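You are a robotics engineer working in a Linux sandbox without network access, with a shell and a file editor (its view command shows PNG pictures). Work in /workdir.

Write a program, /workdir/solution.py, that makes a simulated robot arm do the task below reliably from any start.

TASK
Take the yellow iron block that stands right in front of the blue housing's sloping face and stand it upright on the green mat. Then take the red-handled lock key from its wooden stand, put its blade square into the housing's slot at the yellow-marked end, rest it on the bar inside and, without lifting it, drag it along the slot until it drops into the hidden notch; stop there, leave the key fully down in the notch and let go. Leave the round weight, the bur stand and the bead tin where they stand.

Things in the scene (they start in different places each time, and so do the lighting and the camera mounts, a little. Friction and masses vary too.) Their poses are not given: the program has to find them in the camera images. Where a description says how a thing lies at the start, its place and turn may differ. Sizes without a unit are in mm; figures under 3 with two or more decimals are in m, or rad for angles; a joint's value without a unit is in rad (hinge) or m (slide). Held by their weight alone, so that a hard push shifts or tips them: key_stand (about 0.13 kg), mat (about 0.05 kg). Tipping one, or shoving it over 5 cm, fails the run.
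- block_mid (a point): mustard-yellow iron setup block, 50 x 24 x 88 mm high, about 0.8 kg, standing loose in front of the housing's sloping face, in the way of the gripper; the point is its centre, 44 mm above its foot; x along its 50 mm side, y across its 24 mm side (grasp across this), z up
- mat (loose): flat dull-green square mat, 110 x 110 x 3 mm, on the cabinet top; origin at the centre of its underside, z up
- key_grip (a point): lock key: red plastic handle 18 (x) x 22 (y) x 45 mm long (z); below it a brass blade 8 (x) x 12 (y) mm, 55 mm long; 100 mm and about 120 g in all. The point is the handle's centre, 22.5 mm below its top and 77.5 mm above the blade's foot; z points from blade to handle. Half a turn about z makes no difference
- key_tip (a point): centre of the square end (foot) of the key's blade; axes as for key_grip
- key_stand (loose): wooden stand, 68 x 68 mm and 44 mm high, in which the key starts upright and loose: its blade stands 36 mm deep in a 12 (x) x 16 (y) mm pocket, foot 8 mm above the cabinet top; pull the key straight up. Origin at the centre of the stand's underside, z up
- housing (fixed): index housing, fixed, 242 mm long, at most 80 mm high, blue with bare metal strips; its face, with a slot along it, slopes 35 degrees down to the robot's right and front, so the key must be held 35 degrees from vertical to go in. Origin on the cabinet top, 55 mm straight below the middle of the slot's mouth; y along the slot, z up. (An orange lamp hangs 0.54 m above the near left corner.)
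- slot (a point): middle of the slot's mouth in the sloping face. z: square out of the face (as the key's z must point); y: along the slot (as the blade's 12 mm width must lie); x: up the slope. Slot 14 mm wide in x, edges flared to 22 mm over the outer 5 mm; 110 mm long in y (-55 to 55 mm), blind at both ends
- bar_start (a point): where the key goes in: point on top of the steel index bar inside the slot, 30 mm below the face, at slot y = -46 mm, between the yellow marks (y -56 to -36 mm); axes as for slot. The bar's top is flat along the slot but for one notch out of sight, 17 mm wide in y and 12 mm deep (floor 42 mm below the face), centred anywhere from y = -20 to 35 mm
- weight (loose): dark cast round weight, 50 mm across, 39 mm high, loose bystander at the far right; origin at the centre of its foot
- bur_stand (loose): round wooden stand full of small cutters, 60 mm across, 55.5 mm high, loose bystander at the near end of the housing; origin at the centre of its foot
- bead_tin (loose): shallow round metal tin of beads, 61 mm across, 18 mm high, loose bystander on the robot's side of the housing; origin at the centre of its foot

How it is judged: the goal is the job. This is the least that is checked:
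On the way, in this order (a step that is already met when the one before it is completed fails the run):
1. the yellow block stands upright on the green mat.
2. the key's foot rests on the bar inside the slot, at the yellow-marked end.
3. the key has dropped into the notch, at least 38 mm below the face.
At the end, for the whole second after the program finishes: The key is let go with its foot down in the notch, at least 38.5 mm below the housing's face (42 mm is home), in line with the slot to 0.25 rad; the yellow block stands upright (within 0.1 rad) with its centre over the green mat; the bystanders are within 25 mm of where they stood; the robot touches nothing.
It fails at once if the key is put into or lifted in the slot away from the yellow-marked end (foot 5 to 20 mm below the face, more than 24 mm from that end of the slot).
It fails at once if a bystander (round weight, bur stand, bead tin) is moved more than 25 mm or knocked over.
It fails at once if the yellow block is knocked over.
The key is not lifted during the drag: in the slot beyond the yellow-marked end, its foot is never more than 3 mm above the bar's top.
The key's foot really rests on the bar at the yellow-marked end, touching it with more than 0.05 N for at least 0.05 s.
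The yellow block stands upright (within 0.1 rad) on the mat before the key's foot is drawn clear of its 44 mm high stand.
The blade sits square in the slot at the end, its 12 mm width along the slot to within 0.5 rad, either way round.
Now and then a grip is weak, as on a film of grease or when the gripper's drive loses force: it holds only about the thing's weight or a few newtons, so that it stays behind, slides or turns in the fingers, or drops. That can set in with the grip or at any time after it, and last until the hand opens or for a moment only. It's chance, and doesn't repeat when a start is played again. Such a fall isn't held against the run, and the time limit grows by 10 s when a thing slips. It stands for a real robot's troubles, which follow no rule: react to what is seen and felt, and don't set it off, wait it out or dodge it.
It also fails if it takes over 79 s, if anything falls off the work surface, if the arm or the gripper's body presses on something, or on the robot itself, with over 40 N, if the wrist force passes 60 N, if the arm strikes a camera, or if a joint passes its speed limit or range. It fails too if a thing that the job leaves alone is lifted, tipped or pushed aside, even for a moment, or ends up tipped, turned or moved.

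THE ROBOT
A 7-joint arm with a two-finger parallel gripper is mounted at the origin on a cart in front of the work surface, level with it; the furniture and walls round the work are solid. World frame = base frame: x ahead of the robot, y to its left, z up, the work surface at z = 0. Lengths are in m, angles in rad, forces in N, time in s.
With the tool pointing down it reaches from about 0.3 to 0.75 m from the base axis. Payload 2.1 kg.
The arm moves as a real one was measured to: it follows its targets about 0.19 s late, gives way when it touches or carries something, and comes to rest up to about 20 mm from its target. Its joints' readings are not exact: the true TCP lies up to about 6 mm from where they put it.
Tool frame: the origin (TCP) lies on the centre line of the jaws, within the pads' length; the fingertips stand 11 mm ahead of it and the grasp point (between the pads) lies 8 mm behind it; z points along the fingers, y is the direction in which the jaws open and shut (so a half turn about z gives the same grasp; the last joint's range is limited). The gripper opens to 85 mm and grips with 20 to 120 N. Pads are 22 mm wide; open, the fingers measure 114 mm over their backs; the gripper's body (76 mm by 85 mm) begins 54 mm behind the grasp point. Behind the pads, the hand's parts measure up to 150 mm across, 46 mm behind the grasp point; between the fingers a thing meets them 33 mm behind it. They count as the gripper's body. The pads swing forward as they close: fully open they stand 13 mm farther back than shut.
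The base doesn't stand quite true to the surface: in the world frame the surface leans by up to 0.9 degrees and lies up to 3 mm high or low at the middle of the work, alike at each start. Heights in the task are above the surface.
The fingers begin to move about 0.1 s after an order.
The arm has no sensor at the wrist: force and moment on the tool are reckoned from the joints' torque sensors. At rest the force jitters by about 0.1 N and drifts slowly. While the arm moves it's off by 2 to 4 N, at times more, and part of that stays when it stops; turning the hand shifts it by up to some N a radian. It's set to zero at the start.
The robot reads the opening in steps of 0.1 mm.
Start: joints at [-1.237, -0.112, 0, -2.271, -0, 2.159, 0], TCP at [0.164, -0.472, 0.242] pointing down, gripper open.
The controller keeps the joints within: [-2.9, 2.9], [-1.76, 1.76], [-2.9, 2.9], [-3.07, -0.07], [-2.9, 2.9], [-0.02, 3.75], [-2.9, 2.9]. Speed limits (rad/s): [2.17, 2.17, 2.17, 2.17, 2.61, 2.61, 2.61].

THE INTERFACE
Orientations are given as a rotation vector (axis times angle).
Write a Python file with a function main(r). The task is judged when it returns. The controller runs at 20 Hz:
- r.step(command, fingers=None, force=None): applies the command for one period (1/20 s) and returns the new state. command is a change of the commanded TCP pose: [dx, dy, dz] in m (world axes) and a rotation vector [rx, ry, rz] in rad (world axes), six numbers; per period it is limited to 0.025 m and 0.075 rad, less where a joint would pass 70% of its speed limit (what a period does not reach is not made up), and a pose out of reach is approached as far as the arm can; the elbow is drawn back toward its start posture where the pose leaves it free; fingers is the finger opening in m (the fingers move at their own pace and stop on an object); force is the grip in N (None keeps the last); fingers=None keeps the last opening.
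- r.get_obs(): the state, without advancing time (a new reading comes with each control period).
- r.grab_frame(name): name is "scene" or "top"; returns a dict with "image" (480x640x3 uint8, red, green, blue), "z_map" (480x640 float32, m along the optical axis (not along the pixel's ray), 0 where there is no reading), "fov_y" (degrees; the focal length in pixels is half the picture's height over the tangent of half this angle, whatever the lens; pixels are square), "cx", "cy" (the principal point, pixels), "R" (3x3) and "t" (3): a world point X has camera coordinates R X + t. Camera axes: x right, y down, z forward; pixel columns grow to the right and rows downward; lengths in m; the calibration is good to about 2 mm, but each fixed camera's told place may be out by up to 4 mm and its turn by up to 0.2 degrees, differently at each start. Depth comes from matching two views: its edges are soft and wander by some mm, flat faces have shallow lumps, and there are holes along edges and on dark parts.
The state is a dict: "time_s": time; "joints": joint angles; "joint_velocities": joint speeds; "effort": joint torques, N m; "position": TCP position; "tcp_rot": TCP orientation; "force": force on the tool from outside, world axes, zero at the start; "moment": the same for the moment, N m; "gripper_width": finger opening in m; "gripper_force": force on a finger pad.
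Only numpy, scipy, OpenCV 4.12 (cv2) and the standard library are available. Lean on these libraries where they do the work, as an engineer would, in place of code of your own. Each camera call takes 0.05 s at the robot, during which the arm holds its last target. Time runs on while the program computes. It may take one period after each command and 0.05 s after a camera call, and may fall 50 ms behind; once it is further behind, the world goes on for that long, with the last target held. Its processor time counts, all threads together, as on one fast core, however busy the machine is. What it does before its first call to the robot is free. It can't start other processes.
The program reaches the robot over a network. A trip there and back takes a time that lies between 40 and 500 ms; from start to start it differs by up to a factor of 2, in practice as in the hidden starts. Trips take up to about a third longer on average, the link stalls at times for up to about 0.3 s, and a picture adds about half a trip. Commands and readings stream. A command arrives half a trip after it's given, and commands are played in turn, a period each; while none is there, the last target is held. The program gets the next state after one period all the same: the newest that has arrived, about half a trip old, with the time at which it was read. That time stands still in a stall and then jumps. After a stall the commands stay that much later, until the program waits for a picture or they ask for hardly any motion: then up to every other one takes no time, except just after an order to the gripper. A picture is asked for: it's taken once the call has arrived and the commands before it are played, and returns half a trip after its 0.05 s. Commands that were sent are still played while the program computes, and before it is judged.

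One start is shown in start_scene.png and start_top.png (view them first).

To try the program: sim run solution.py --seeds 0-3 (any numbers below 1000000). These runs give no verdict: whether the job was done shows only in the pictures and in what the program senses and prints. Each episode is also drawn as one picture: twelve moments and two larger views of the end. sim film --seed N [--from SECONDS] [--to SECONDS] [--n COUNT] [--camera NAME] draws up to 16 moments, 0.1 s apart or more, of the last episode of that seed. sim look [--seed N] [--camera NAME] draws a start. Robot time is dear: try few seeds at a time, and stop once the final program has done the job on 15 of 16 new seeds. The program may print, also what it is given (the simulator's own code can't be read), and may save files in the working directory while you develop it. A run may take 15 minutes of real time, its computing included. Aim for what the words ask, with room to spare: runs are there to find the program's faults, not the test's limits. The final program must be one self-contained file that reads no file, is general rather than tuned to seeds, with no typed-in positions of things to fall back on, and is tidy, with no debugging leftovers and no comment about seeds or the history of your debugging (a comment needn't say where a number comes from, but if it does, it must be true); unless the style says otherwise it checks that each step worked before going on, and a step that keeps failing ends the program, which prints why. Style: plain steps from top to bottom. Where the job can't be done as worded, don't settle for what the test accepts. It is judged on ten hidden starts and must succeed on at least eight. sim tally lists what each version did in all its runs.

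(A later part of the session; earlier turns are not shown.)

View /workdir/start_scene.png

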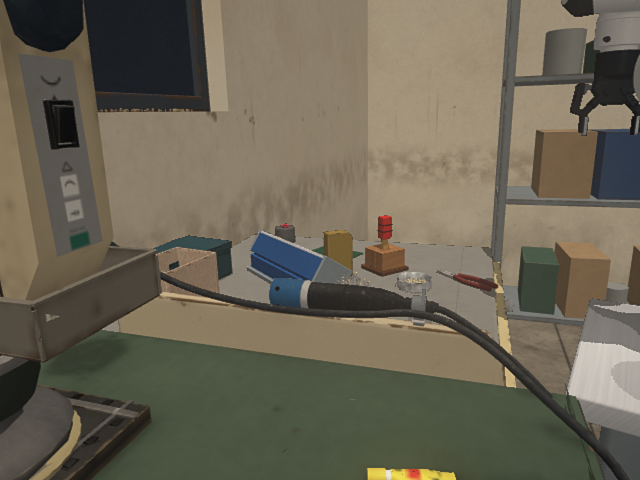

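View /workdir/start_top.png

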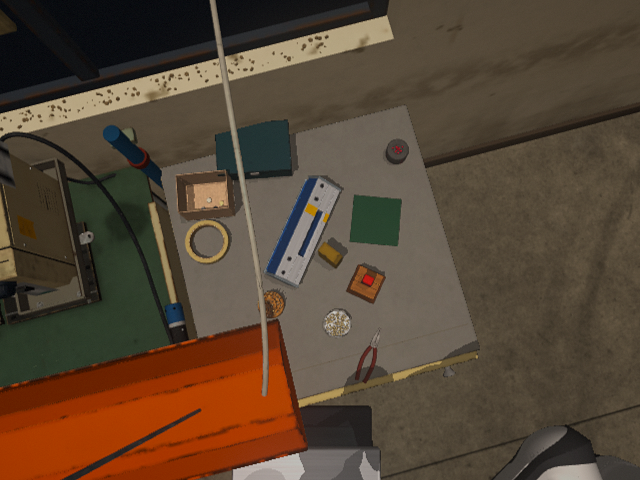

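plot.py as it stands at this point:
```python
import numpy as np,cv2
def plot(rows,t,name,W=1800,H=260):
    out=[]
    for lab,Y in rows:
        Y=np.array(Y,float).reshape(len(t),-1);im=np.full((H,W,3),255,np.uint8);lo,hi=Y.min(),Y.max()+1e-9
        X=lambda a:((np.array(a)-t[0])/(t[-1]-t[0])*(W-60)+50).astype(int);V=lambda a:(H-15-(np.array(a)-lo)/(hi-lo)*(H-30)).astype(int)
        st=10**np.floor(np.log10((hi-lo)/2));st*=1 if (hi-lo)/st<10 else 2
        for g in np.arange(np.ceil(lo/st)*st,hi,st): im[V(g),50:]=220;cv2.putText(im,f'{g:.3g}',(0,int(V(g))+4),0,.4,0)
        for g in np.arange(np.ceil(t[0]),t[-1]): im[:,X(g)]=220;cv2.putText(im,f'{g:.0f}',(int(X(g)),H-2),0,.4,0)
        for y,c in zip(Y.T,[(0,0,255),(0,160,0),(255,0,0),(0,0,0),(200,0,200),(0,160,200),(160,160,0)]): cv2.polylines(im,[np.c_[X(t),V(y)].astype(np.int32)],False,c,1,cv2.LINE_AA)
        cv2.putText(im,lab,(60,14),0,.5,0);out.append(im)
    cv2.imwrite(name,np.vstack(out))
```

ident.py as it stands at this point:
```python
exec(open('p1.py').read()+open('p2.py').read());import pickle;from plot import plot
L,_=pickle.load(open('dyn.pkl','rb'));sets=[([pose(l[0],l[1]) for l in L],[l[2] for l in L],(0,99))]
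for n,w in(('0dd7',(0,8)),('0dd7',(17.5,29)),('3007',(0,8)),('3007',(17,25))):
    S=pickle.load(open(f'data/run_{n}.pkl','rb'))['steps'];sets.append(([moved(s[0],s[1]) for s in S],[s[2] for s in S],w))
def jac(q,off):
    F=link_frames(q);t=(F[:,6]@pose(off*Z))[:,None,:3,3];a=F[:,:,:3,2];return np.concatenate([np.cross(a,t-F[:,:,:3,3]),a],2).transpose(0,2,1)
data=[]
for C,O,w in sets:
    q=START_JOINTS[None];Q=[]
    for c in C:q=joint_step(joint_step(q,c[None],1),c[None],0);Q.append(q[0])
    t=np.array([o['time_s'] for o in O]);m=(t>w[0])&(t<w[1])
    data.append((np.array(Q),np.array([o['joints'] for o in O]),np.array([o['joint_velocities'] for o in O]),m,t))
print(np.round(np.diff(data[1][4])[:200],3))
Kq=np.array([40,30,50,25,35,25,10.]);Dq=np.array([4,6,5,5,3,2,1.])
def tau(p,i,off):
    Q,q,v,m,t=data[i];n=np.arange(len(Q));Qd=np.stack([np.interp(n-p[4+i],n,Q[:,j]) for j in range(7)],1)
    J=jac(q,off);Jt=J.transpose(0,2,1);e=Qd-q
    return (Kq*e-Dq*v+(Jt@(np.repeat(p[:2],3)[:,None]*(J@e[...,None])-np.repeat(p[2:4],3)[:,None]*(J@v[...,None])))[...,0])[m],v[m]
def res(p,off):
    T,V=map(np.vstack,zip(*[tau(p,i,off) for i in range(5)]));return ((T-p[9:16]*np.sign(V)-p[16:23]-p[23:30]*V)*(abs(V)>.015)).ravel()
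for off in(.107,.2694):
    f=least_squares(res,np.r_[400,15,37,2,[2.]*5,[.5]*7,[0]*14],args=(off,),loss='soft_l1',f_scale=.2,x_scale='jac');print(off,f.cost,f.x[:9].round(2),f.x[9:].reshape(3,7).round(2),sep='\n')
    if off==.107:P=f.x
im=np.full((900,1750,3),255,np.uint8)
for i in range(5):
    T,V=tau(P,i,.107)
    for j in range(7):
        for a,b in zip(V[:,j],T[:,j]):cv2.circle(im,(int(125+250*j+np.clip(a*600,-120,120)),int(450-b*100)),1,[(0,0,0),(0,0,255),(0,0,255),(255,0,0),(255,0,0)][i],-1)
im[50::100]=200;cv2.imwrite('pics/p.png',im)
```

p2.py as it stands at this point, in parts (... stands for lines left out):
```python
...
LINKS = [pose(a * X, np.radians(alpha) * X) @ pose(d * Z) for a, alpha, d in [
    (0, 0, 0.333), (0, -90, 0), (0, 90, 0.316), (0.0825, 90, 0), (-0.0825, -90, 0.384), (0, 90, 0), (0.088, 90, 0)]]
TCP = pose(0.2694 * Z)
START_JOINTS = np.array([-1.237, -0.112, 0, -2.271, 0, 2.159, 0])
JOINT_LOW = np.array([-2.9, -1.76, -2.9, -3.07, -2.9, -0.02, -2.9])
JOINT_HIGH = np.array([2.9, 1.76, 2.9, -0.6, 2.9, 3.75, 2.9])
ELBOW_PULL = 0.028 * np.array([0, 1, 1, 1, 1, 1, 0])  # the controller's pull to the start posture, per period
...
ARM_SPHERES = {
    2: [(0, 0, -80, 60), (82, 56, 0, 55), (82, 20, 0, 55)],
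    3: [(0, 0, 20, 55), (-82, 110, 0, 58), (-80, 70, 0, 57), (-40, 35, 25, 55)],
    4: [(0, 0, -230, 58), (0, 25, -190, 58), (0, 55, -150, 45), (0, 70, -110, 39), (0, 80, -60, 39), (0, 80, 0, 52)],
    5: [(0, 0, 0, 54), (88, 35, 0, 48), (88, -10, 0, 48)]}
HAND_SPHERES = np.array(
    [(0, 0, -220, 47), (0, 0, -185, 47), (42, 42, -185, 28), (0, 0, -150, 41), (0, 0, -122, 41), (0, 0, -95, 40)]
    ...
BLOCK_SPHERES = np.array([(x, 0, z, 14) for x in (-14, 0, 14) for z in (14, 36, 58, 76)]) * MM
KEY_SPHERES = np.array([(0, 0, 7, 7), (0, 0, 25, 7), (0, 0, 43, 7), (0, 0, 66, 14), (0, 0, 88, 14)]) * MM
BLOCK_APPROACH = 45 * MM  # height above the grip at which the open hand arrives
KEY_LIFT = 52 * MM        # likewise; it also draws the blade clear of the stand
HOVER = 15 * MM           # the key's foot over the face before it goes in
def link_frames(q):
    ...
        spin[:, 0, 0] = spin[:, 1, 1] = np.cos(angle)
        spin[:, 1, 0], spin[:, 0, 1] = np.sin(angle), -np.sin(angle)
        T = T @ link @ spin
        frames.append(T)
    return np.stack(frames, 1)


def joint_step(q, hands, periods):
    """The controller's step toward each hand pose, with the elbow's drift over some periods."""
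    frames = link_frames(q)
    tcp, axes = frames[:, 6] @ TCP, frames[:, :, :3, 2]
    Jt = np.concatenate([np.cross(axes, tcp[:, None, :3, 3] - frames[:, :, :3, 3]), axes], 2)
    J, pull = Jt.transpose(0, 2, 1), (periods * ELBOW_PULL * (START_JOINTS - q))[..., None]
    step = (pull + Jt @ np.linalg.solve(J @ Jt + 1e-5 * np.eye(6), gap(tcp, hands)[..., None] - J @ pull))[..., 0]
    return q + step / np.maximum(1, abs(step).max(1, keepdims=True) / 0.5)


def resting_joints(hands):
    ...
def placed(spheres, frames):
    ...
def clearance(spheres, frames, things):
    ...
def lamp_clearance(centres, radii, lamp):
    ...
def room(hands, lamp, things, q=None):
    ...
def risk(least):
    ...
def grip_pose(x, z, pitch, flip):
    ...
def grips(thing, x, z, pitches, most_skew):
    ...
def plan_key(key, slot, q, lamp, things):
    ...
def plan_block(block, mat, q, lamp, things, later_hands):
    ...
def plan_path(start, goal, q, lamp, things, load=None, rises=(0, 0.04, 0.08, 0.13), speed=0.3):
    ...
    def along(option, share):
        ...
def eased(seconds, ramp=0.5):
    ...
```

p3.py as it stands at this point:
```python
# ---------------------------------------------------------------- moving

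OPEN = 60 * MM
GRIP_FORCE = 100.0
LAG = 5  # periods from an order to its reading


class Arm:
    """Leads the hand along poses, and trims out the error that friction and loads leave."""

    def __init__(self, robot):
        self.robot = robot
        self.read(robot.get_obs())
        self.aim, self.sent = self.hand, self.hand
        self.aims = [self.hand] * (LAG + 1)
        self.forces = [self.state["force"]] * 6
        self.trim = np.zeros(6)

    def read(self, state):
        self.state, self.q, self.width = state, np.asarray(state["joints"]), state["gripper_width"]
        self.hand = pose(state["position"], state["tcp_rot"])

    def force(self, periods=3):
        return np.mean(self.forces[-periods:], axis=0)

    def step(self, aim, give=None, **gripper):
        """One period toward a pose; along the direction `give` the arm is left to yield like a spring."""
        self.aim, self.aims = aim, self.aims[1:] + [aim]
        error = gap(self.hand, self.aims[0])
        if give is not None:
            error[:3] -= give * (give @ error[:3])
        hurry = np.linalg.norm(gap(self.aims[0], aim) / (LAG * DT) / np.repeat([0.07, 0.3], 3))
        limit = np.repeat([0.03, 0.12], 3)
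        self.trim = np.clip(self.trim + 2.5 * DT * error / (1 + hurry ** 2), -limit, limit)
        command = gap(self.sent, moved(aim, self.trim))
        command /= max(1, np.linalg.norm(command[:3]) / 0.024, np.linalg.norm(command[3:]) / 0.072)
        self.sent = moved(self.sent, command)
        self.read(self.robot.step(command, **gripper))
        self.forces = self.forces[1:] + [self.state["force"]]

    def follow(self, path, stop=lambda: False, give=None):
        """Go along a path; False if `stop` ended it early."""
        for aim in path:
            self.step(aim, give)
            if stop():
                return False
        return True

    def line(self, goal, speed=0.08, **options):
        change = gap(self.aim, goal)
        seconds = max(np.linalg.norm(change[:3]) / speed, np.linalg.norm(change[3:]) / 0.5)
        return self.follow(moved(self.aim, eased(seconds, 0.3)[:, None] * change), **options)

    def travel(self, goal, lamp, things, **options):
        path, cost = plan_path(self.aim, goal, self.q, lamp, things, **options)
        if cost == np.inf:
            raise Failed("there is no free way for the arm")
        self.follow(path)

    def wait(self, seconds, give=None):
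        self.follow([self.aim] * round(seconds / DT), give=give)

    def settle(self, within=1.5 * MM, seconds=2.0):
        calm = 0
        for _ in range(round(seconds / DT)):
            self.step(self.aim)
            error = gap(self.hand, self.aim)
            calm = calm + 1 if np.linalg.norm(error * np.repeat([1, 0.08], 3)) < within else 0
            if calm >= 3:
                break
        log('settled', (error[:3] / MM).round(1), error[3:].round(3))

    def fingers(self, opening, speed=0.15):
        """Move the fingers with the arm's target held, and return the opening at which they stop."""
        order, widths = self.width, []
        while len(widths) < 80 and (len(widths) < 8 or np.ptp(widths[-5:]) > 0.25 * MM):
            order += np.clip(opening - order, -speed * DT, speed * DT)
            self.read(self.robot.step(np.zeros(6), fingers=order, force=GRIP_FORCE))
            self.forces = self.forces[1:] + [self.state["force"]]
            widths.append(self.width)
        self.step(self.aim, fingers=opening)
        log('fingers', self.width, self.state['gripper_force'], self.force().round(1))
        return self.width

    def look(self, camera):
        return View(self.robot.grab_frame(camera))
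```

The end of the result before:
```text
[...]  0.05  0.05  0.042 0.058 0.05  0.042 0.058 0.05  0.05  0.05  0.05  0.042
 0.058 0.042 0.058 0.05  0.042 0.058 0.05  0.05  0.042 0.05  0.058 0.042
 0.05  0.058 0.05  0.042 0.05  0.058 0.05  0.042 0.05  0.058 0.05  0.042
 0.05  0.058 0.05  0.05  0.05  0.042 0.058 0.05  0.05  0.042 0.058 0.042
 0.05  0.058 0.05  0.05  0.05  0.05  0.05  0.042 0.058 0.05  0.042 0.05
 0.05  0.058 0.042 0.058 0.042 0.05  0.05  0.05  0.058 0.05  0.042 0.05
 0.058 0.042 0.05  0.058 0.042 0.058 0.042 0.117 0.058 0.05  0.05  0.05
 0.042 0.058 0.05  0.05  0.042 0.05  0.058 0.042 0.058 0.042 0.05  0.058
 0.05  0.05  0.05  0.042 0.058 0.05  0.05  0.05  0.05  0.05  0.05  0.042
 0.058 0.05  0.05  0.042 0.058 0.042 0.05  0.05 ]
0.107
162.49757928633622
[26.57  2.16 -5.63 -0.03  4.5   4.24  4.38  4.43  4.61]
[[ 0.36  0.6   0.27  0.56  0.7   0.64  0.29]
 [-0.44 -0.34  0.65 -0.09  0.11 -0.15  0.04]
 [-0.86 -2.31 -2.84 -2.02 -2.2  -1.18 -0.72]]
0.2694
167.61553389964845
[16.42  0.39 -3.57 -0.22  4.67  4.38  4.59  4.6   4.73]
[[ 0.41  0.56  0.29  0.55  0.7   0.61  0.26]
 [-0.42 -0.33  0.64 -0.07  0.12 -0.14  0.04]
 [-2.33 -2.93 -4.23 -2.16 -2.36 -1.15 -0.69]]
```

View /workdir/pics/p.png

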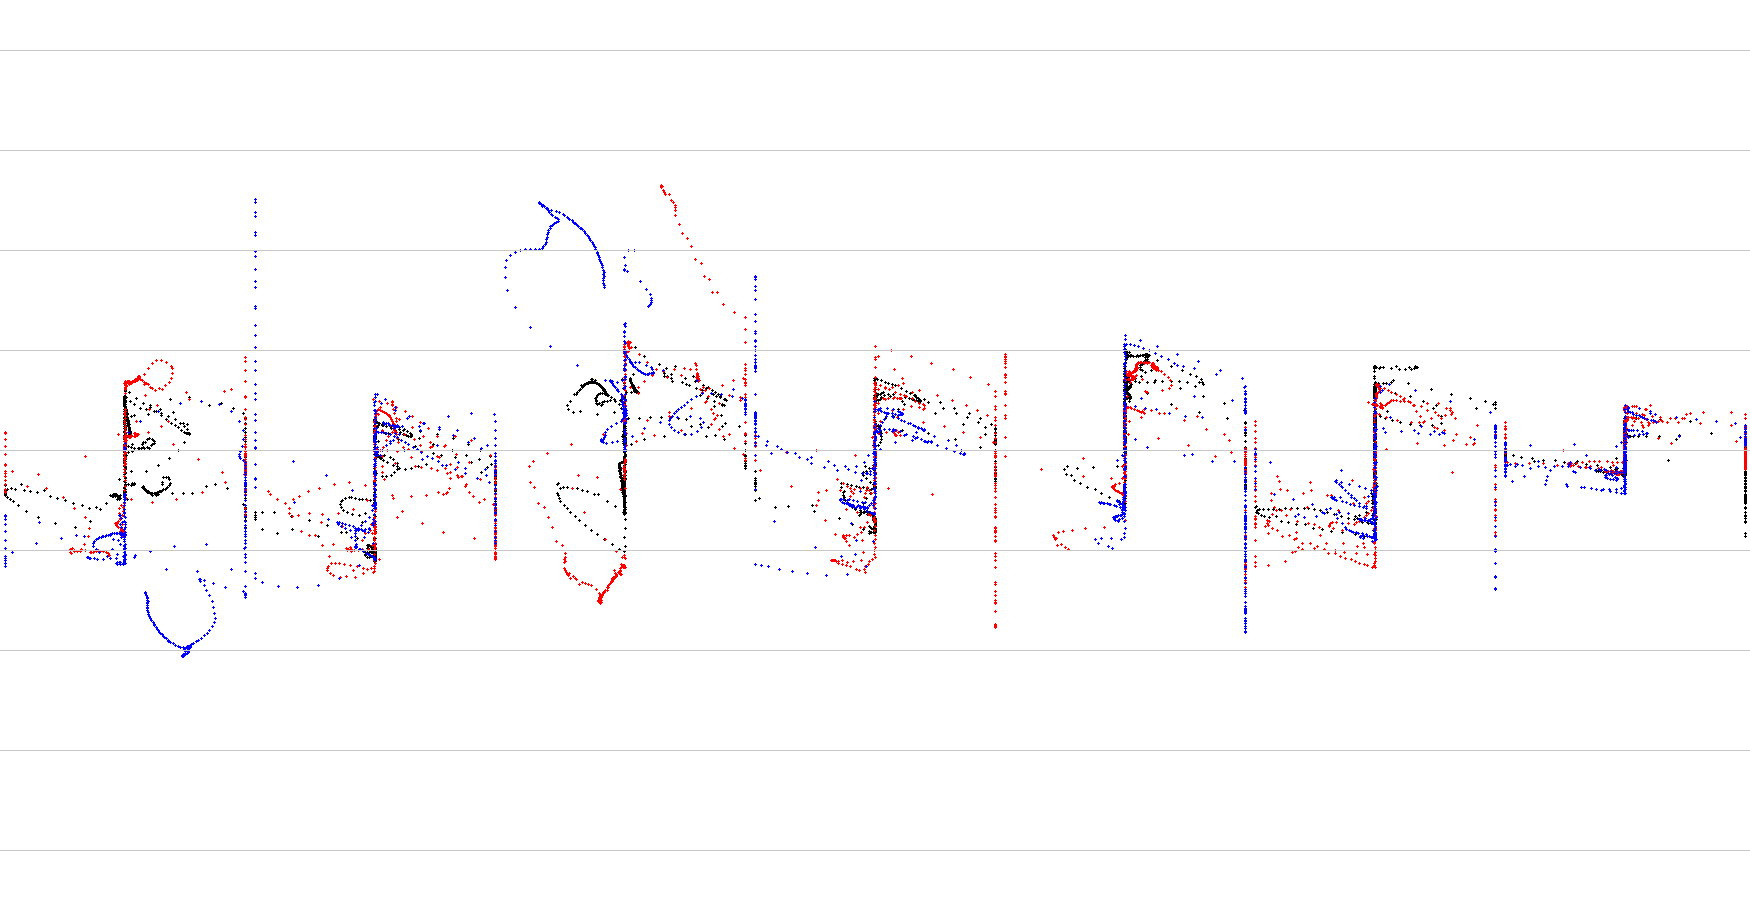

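```bash
cd /workdir; cat > id2.py <<'E'
exec(open('ident.py').read().split("print(np.round(np.diff")[0])
rows=[];Q,q,v,m,t=[np.concatenate([data[0][k][:260],data[1][k][:155],data[3][k][:155]]) for k in range(5)];t=np.arange(len(t))*.05
for j in range(7):
    e=np.roll(Q[:,j],5)-q[:,j];rows.append((f'q{j+1} err(red), v*.2(green)',np.clip(np.c_[e,v[:,j]*.2],-.05,.05)))
plot(rows,t,'pics/p.png',H=220)
E
python id2.py
```

View /workdir/pics/p.png

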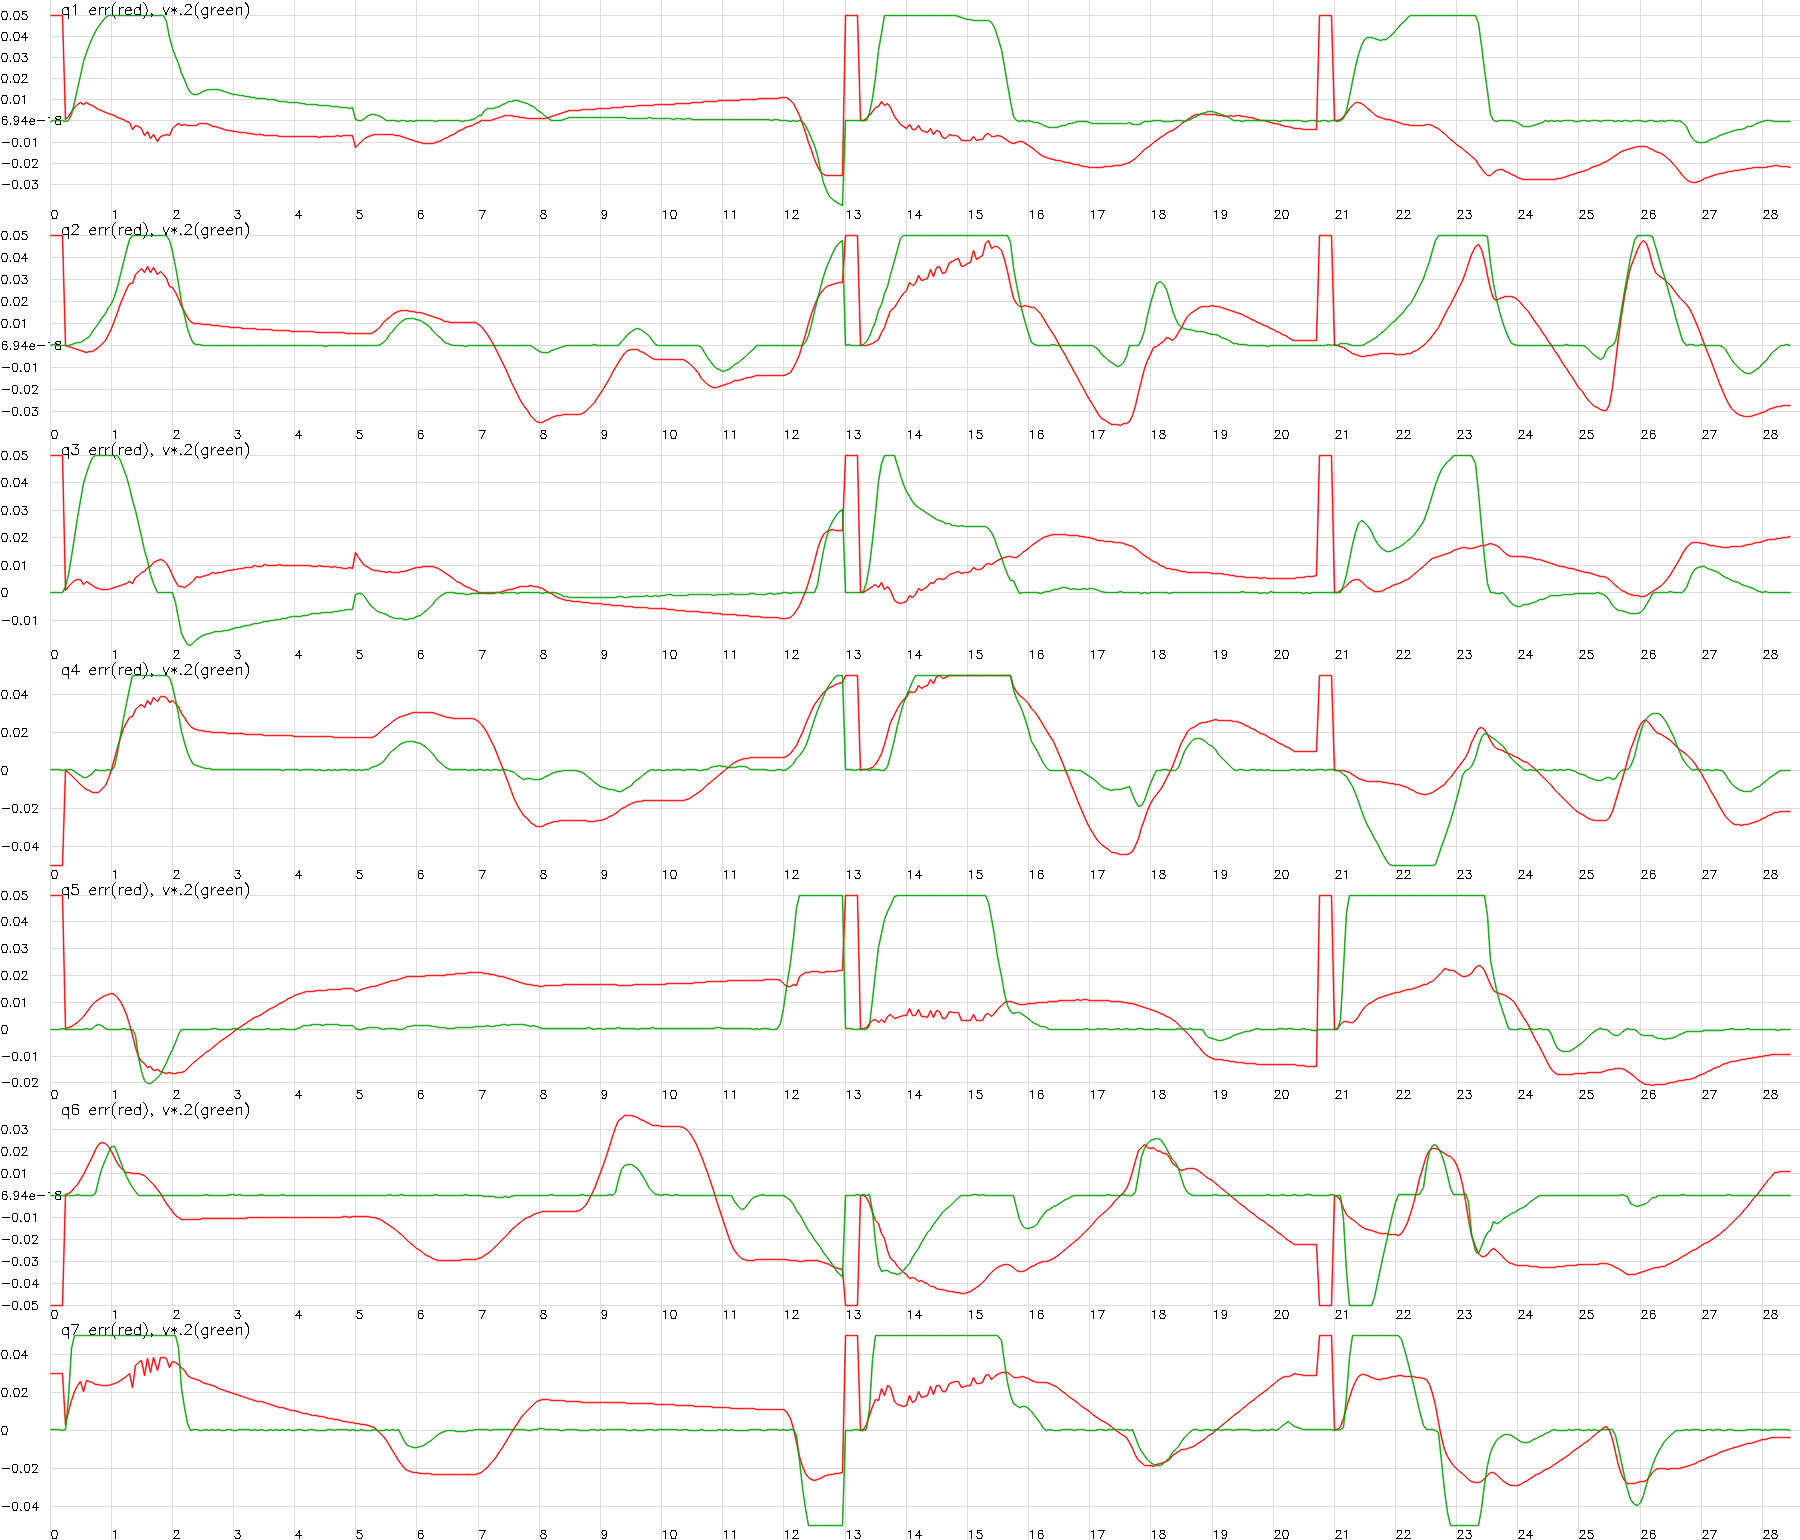

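```bash
cd /workdir; cat > id2.py <<'E'
exec(open('ident.py').read().split("print(np.round(np.diff")[0])
for n,w in(('0dd7',(9.6,14.6)),('3007',(10,14.3))):
    S=pickle.load(open(f'data/run_{n}.pkl','rb'))['steps'];i=1 if n=='0dd7' else 3;Q,q,v,m,t=data[i];data.append((Q,q,v,(t>w[0])&(t<w[1]),t))
def tau(p,i,off):
    Q,q,v,m,t=data[i];n=np.arange(len(Q));Qd=np.stack([np.interp(n-p[3],n,Q[:,j]) for j in range(7)],1)
    J=jac(q,off);Jt=J.transpose(0,2,1);e=Qd-q;m=m&(abs(v).max(1)<.35)
    e=e-p[2]*v
    T=p[4:11]*e+(Jt@(np.repeat(p[:2],3)[:,None]*(J@e[...,None])))[...,0]
    if i>4:T=T-8.3*jac(q,.26)[:,2]
    return T[m],v[m]
def res(p,off):
    T,V=map(np.vstack,zip(*[tau(p,i,off) for i in range(7)]));u=(T-p[18:25])/p[11:18]
    return np.where(abs(V)>.006,u-np.sign(V),u-np.clip(u,-1,1)).ravel()
for off in(.2694,.107):
    p0=np.r_[400,15,.1,3,40,30,50,25,35,25,10,[.8]*7,[0]*7]
    f=least_squares(lambda p:np.r_[res(p,off),(p-p0)[4:11]/p0[4:11]*3],p0,loss='soft_l1',f_scale=.3,x_scale='jac');print(off,f.cost,f.x[:4].round(2),f.x[4:].reshape(3,7).round(2),sep='\n');P=f.x
im=np.full((900,1750,3),255,np.uint8)
for i in range(7):
    T,V=tau(P,i,.107)
    for j in range(7):
        for a,b in zip(V[:,j],T[:,j]):cv2.circle(im,(int(125+250*j+np.clip(a*600,-120,120)),int(450-b*100)),1,[(0,0,0),(0,0,255),(0,0,255),(255,0,0),(255,0,0),(0,180,0),(0,180,0)][i],-1)
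im[50::100]=200;cv2.imwrite('pics/p.png',im)
E
python id2.py
```

View /workdir/pics/p.png

```text
0.2694
242.90677236526463
[ 2.3072e+02  8.4600e+00 -1.0000e-02  3.4300e+00]
[[ 7.3720e+01  1.0196e+02  3.7200e+01  4.6360e+01  3.2560e+01  4.0210e+01
   3.4800e+00]
 [ 2.2600e+00  3.8400e+00  1.9900e+00  2.8200e+00  1.0100e+00  1.7300e+00
   2.6000e-01]
 [-8.3000e-01 -1.6400e+00  1.3200e+00 -1.7000e-01  2.1000e-01 -4.5000e-01
   5.0000e-02]]
0.107
219.06259244678168
[4.0506e+02 1.8050e+01 2.0000e-02 3.7300e+00]
[[63.62 70.8  31.16 27.43 30.35 28.39  7.54]
 [ 2.13  3.37  1.55  1.53  0.88  1.11  0.51]
 [-0.71 -1.93  1.16  0.33  0.14 -0.24  0.11]]
```

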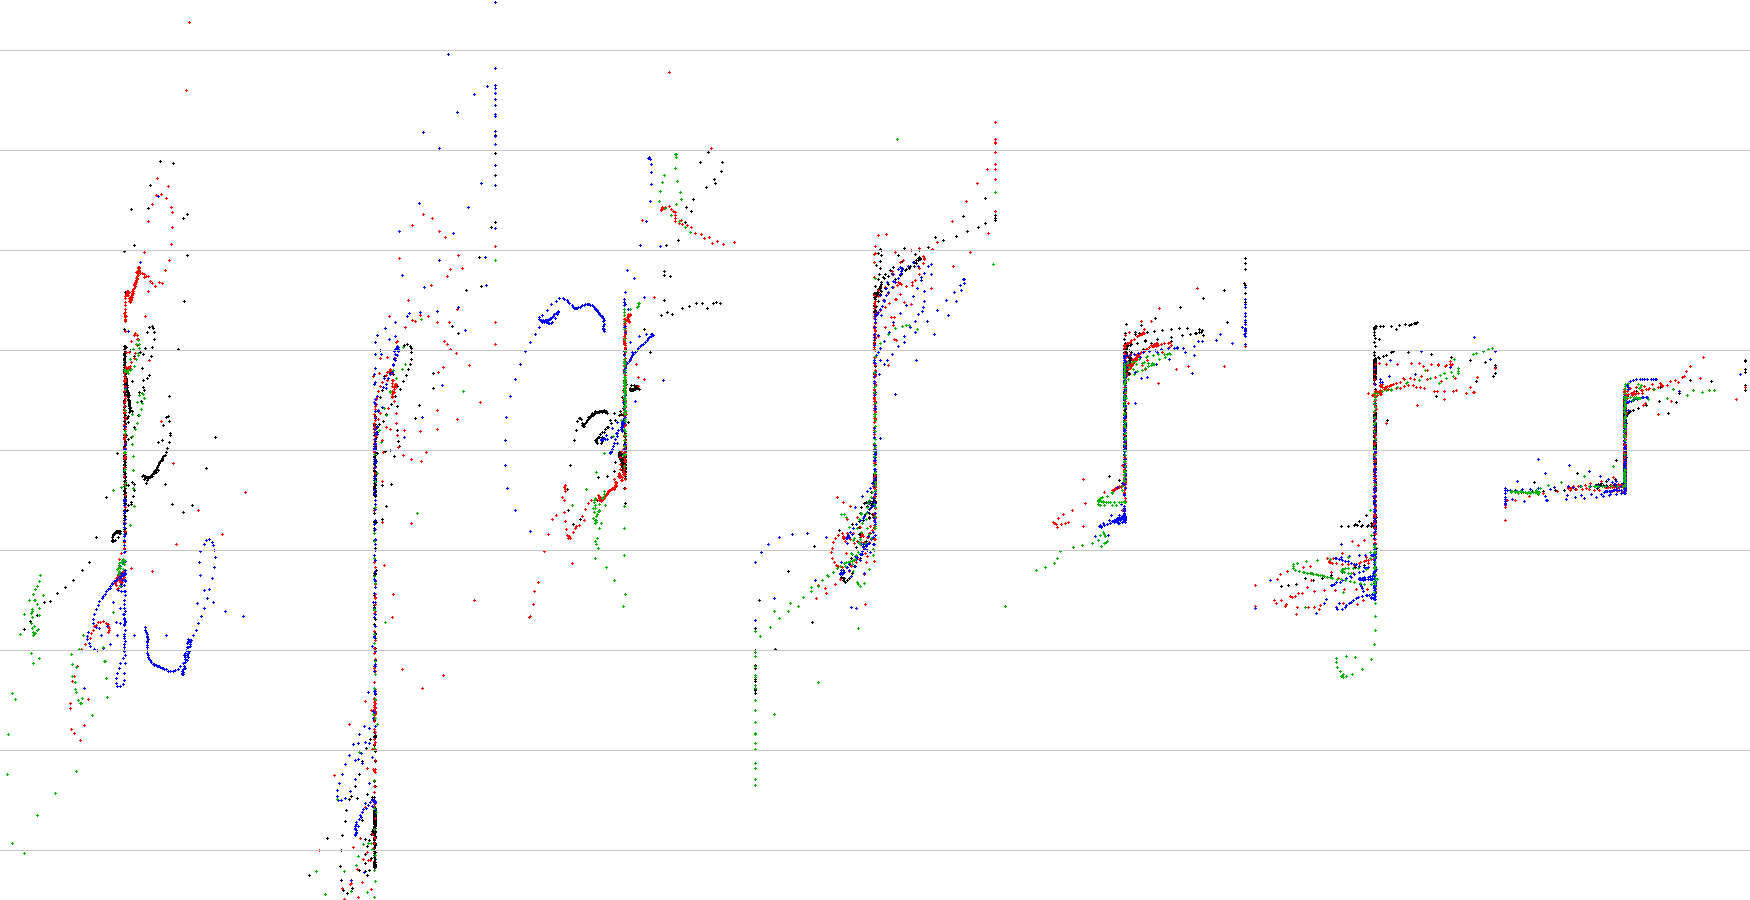

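```bash
cd /workdir; cat > id3.py <<'E'
exec(open('id2.py').read().split("for off in")[0])
def full(x):return np.r_[400,15,x[0],x[1],40,30,50,25,35,25,10,x[2:]]
f=least_squares(lambda x:res(full(x),.107),np.r_[.1,3,[.8]*7,[0]*7],loss='soft_l1',f_scale=.3,x_scale='jac');print(f.cost,f.x[:2],f.x[2:].reshape(2,7).round(2))
for i in range(7):
    T,V=tau(full(f.x),i,.107);print(i,[(np.median(T[(V[:,j]<-.006)&(V[:,j]>-.1),j]).round(1).item(),np.median(T[(V[:,j]>.006)&(V[:,j]<.1),j]).round(1).item()) for j in range(7)])
E
python -W ignore id3.py
python - <<'E'
s=open('p2.py').read()
s=s.replace('''def joint_step(q, hands, periods):''','''def jacobian(frames, tip):
    axes = frames[..., :3, 2]
    return np.swapaxes(np.concatenate([np.cross(axes, tip[..., None, :3, 3] - frames[..., :3, 3]), axes], -1), -1, -2)


def joint_step(q, hands, periods):''')
s=s.replace('''    tcp, axes = frames[:, 6] @ TCP, frames[:, :, :3, 2]
    Jt = np.concatenate([np.cross(axes, tcp[:, None, :3, 3] - frames[:, :, :3, 3]), axes], 2)
    J, pull = Jt.transpose(0, 2, 1), (periods''','''    tcp = frames[:, 6] @ TCP
    J = jacobian(frames, tcp)
    Jt, pull = J.transpose(0, 2, 1), (periods''')
open('p2.py','w').write(s)
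s=open('p3.py').read()
a=s.index("LAG = 5");b=s.index("    def follow")
s=s[:a]+'''LAG = 5  # periods from an order to its reading

# The arm acts as springs at its joints and at its flange, with dry friction in the joints (fitted to its motion).
FLANGE = pose(0.107 * Z)
JOINT_SPRINGS = np.diag([40, 30, 50, 25, 35, 25, 10])
FLANGE_SPRINGS = np.diag([400, 400, 400, 15, 15, 15])
FRICTION = np.array([0.9, 1.4, 0.8, 1.1, 0.7, 0.7, 0.35])
SAG = np.array([0, -1.3, 0.3, 0.3, 0.1, -0.1, 0.1])


class Arm:
    """Leads the hand along poses. Its targets run ahead by what friction and loads will hold back."""

    def __init__(self, robot):
        self.robot = robot
        self.forces = []
        self.read(robot.get_obs())
        self.aim, self.sent = self.hand, self.hand
        self.aims = [self.hand] * (LAG + 1)
        self.trim = np.zeros(6)  # slowly learnt remainder of the error
        self.drive = np.zeros(7)  # share of each joint's friction being made up for
        self.push = np.zeros(3)  # force that the hand is to exert

    def read(self, state):
        self.state, self.q, self.width = state, np.asarray(state["joints"]), state["gripper_width"]
        self.hand = pose(state["position"], state["tcp_rot"])
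        self.forces = self.forces[-9:] + [state["force"]]

    def force(self, periods=3):
        return np.mean(self.forces[-periods:], axis=0)

    def step(self, aim, give=None, **gripper):
        """One period toward a pose; along the direction `give` the arm is left to yield like a spring."""
        pace = gap(self.aim, aim) / DT
        self.aim, self.aims = aim, self.aims[1:] + [aim]
        error = gap(self.hand, self.aims[0])
        if give is not None:
            error[:3] -= give * (give @ error[:3])
        error /= max(1, np.linalg.norm(error[:3]) / (6 * MM), np.linalg.norm(error[3:]) / 0.04)
        frames = link_frames(self.q[None])[0]
        J, Jf = jacobian(frames, frames[6] @ TCP), jacobian(frames, frames[6] @ FLANGE)
        hurry = np.linalg.norm(J @ self.state["joint_velocities"] / np.repeat([0.04, 0.25], 3))
        limit = np.repeat([0.015, 0.06], 3)
        self.trim = np.clip(self.trim + GI * DT * error / (1 + hurry ** 2), -limit, limit)
        self.drive += AL * (np.tanh(np.linalg.pinv(J) @ (pace + KP * error) / V0) - self.drive)
        torque = FRICTION * self.drive + SAG + J[:3].T @ self.push
        lead = J @ np.linalg.solve(JOINT_SPRINGS + Jf.T @ FLANGE_SPRINGS @ Jf, torque)
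        command = gap(self.sent, moved(aim, lead + self.trim))
        command /= max(1, np.linalg.norm(command[:3]) / 0.024, np.linalg.norm(command[3:]) / 0.072)
        self.sent = moved(self.sent, command)
        self.read(self.robot.step(command, **gripper))

'''+s[b:]
s=s.replace('            self.forces = self.forces[1:] + [self.state["force"]]\n','')
s=s.replace("OPEN = 60","GI,AL,KP,V0=1.2,.5,2,.012\nOPEN = 60")
open('p3.py','w').write(s)
E
cat > osim.py <<'E'
exec(open('p1.py').read()+open('p2.py').read()+open('p3.py').read());from plot import plot;import sys
def log(*a):pass
class Sim:
    def __init__(s,H,fs,seed,stall):
        g=np.random.default_rng(seed);s.q=resting_joints(H[None])[0];s.qc=s.q.copy();s.C=H;s.v=np.zeros(7);s.Q=[s.q]*30;s.f=np.array([1.2,1.8,1.,1.3,.8,.85,.42])*fs*g.uniform(.85,1.15,7);s.b=SAG+g.normal(0,1,7)*s.f*.25;s.n=0;s.d=3+stall;s.L=[]
    def get_obs(s):
        H=link_frames(s.q[None])[0,6]@TCP;return dict(joints=s.q,joint_velocities=s.v,position=H[:3,3],tcp_rot=Rot.from_matrix(H[:3,:3]).as_rotvec(),force=np.zeros(3),gripper_width=0)
    def step(s,c,**k):
        s.C=moved(s.C,c);s.qc=joint_step(joint_step(s.qc[None],s.C[None],1),s.C[None],0)[0];s.Q.append(s.qc);qd=s.Q[-s.d]
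        F=link_frames(s.q[None])[0];J=jacobian(F,F[6]@FLANGE);K=JOINT_SPRINGS+J.T@FLANGE_SPRINGS@J;D=np.diag([4,6,5,5,3,2,1.])+J.T@np.diag([37,37,37,2,2,2])@J;M=np.diag([.3,.5,.3,.3,.1,.1,.08])+J[:3].T@J[:3]*4;h=.0125
        for _ in range(4):
            A=M/h+D;b=M@s.v/h+K@(qd-s.q)-s.b;v=s.v.copy()
            for _ in range(8):
                for j in range(7):
                    r=b[j]-A[j]@v+A[j,j]*v[j];v[j]=np.sign(r)*max(abs(r)-s.f[j],0)/A[j,j]
            s.v=v;s.q=s.q+h*v
        o=s.get_obs();s.L.append((s.arm.aim,pose(o['position'],o['tcp_rot'])));return o
def trial(fs,seed,stall):
    A=pose([.55,-.05,.12],1.1*Z)@grip_pose(0,0,1.,1);B=pose([.45,-.27,.14],.2*Z)@grip_pose(0,0,.5,1);r=Sim(B,fs,seed,stall);a=Arm(r);r.arm=a;E=[]
    def go(T,sec):a.follow(moved(a.aim,eased(sec)[:,None]*gap(a.aim,T)))
    def hold():
        a.wait(1.2);E.append(np.linalg.norm(gap(a.hand,a.aim)*np.repeat([1,.08],3))*1000)
    go(A,1.2);hold();a.line(shifted(A,-.045*Z));hold();a.line(shifted(a.aim,np.array([.003,.004,0])));hold();a.line(shifted(a.aim,np.array([-.06,.03,0])),.02);hold();go(B,1.2);hold();a.line(shifted(B,-.05*Z));hold()
    R,H=map(np.array,zip(*r.L));e=gap(R[np.maximum(np.arange(len(R))-4-stall,0)],H);return E,e
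if __name__=='__main__':
  for GI,AL,KP,V0 in[(1.2,.5,2,.012),(2,.5,2,.012),(1.2,.5,2,.005),(2,.5,2,.005),(2,.7,3,.004),(.6,.5,2,.005)]:
    out=[trial(*c) for c in[(1,0,0),(1.3,1,0),(.75,2,0),(1,3,5)]];print(GI,AL,KP,V0,[np.round(o[0],1).tolist() for o in out],[round(float(np.linalg.norm(o[1][:,:3],axis=1).mean()*1000),1) for o in out])
    if (GI,V0)==(1.2,.005):plot([('e',np.clip(o[1][:,:3]*1000,-12,12)) for o in out],np.arange(len(out[0][1]))*.05,'pics/p.png')
E
python osim.py
```

View /workdir/pics/p.png

```text
230.26336365012207 [0.00953836 3.84944048] [[ 1.55  2.07  2.26  1.46  0.98  0.95  0.54]
 [-0.44 -1.23  1.54  0.33  0.13 -0.2   0.11]]
0 [(-0.5, 0.3), (-2.7, 0.1), (0.3, 0.9), (-0.8, 1.7), (-0.4, 0.9), (-0.6, 1.1), (-0.4, 0.4)]
1 [(-0.8, 0.9), (-3.0, 0.0), (nan, 1.7), (-0.8, 1.6), (-0.4, 1.1), (-1.0, 0.8), (-0.4, 0.6)]
2 [(-1.1, 1.2), (-3.0, -0.1), (-1.1, 3.5), (-0.9, 1.6), (-0.8, 1.0), (-1.2, 0.5), (-0.4, 0.6)]
3 [(-0.9, 0.2), (-1.8, 0.4), (0.2, 1.3), (-1.0, 1.1), (-0.8, 0.8), (-1.3, nan), (-0.4, 0.5)]
4 [(-1.1, -1.3), (-2.3, 0.3), (2.0, 3.3), (-0.8, 1.4), (-0.9, 1.1), (-1.1, 0.6), (-0.5, 0.7)]
5 [(-0.8, 1.0), (-2.7, 0.8), (-0.7, nan), (-1.0, 1.1), (-0.5, 1.0), (-1.0, 0.6), (-0.4, 0.6)]
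6 [(-1.2, 0.5), (-1.7, 0.8), (-0.3, 3.8), (-0.8, 2.0), (-1.1, 0.9), (-1.7, 0.6), (nan, 0.7)]
1.2 0.5 2 0.012 [[2.4, 1.8, 1.3, 0.5, 2.4, 1.9], [1.2, 2.1, 1.5, 0.9, 3.2, 3.2], [1.4, 1.6, 1.2, 0.6, 1.2, 2.4], [3.7, 1.8, 1.9, 4.7, 2.4, 2.5]] [2.6, 4.7, 2.4, 3.7]
2 0.5 2 0.012 [[1.9, 1.6, 1.0, 0.6, 1.7, 1.2], [1.0, 1.8, 0.7, 0.5, 2.4, 1.7], [1.2, 1.7, 1.2, 0.6, 1.0, 1.7], [3.5, 2.0, 2.1, 3.0, 2.3, 2.2]] [2.4, 3.7, 2.4, 4.4]
1.2 0.5 2 0.005 [[2.4, 2.0, 1.2, 0.4, 1.5, 1.5], [1.0, 1.6, 1.4, 0.5, 2.6, 2.7], [0.9, 1.2, 0.9, 0.6, 0.7, 1.2], [3.3, 2.2, 2.8, 4.2, 1.9, 2.8]] [2.4, 4.3, 2.0, 3.5]
2 0.5 2 0.005 [[1.5, 1.7, 1.3, 0.4, 0.9, 1.5], [0.7, 1.5, 0.5, 0.6, 3.0, 1.0], [1.1, 1.4, 0.6, 0.6, 0.7, 0.8], [3.8, 1.8, 4.9, 3.0, 2.1, 2.8]] [2.3, 3.7, 2.0, 4.4]
2 0.7 3 0.004 [[0.9, 2.5, 1.0, 0.4, 0.7, 1.1], [0.7, 2.5, 1.8, 0.5, 2.6, 0.5], [1.5, 0.9, 1.3, 1.2, 0.1, 1.0], [3.7, 2.8, 4.5, 2.9, 2.7, 3.8]] [2.2, 3.7, 2.0, 4.5]
0.6 0.5 2 0.005 [[3.6, 1.7, 1.2, 0.5, 2.4, 1.4], [2.5, 2.6, 1.7, 1.3, 3.8, 6.6], [0.7, 0.9, 0.9, 0.4, 0.7, 1.5], [3.5, 1.9, 2.9, 4.1, 3.3, 2.0]] [2.5, 5.4, 2.0, 3.2]
```

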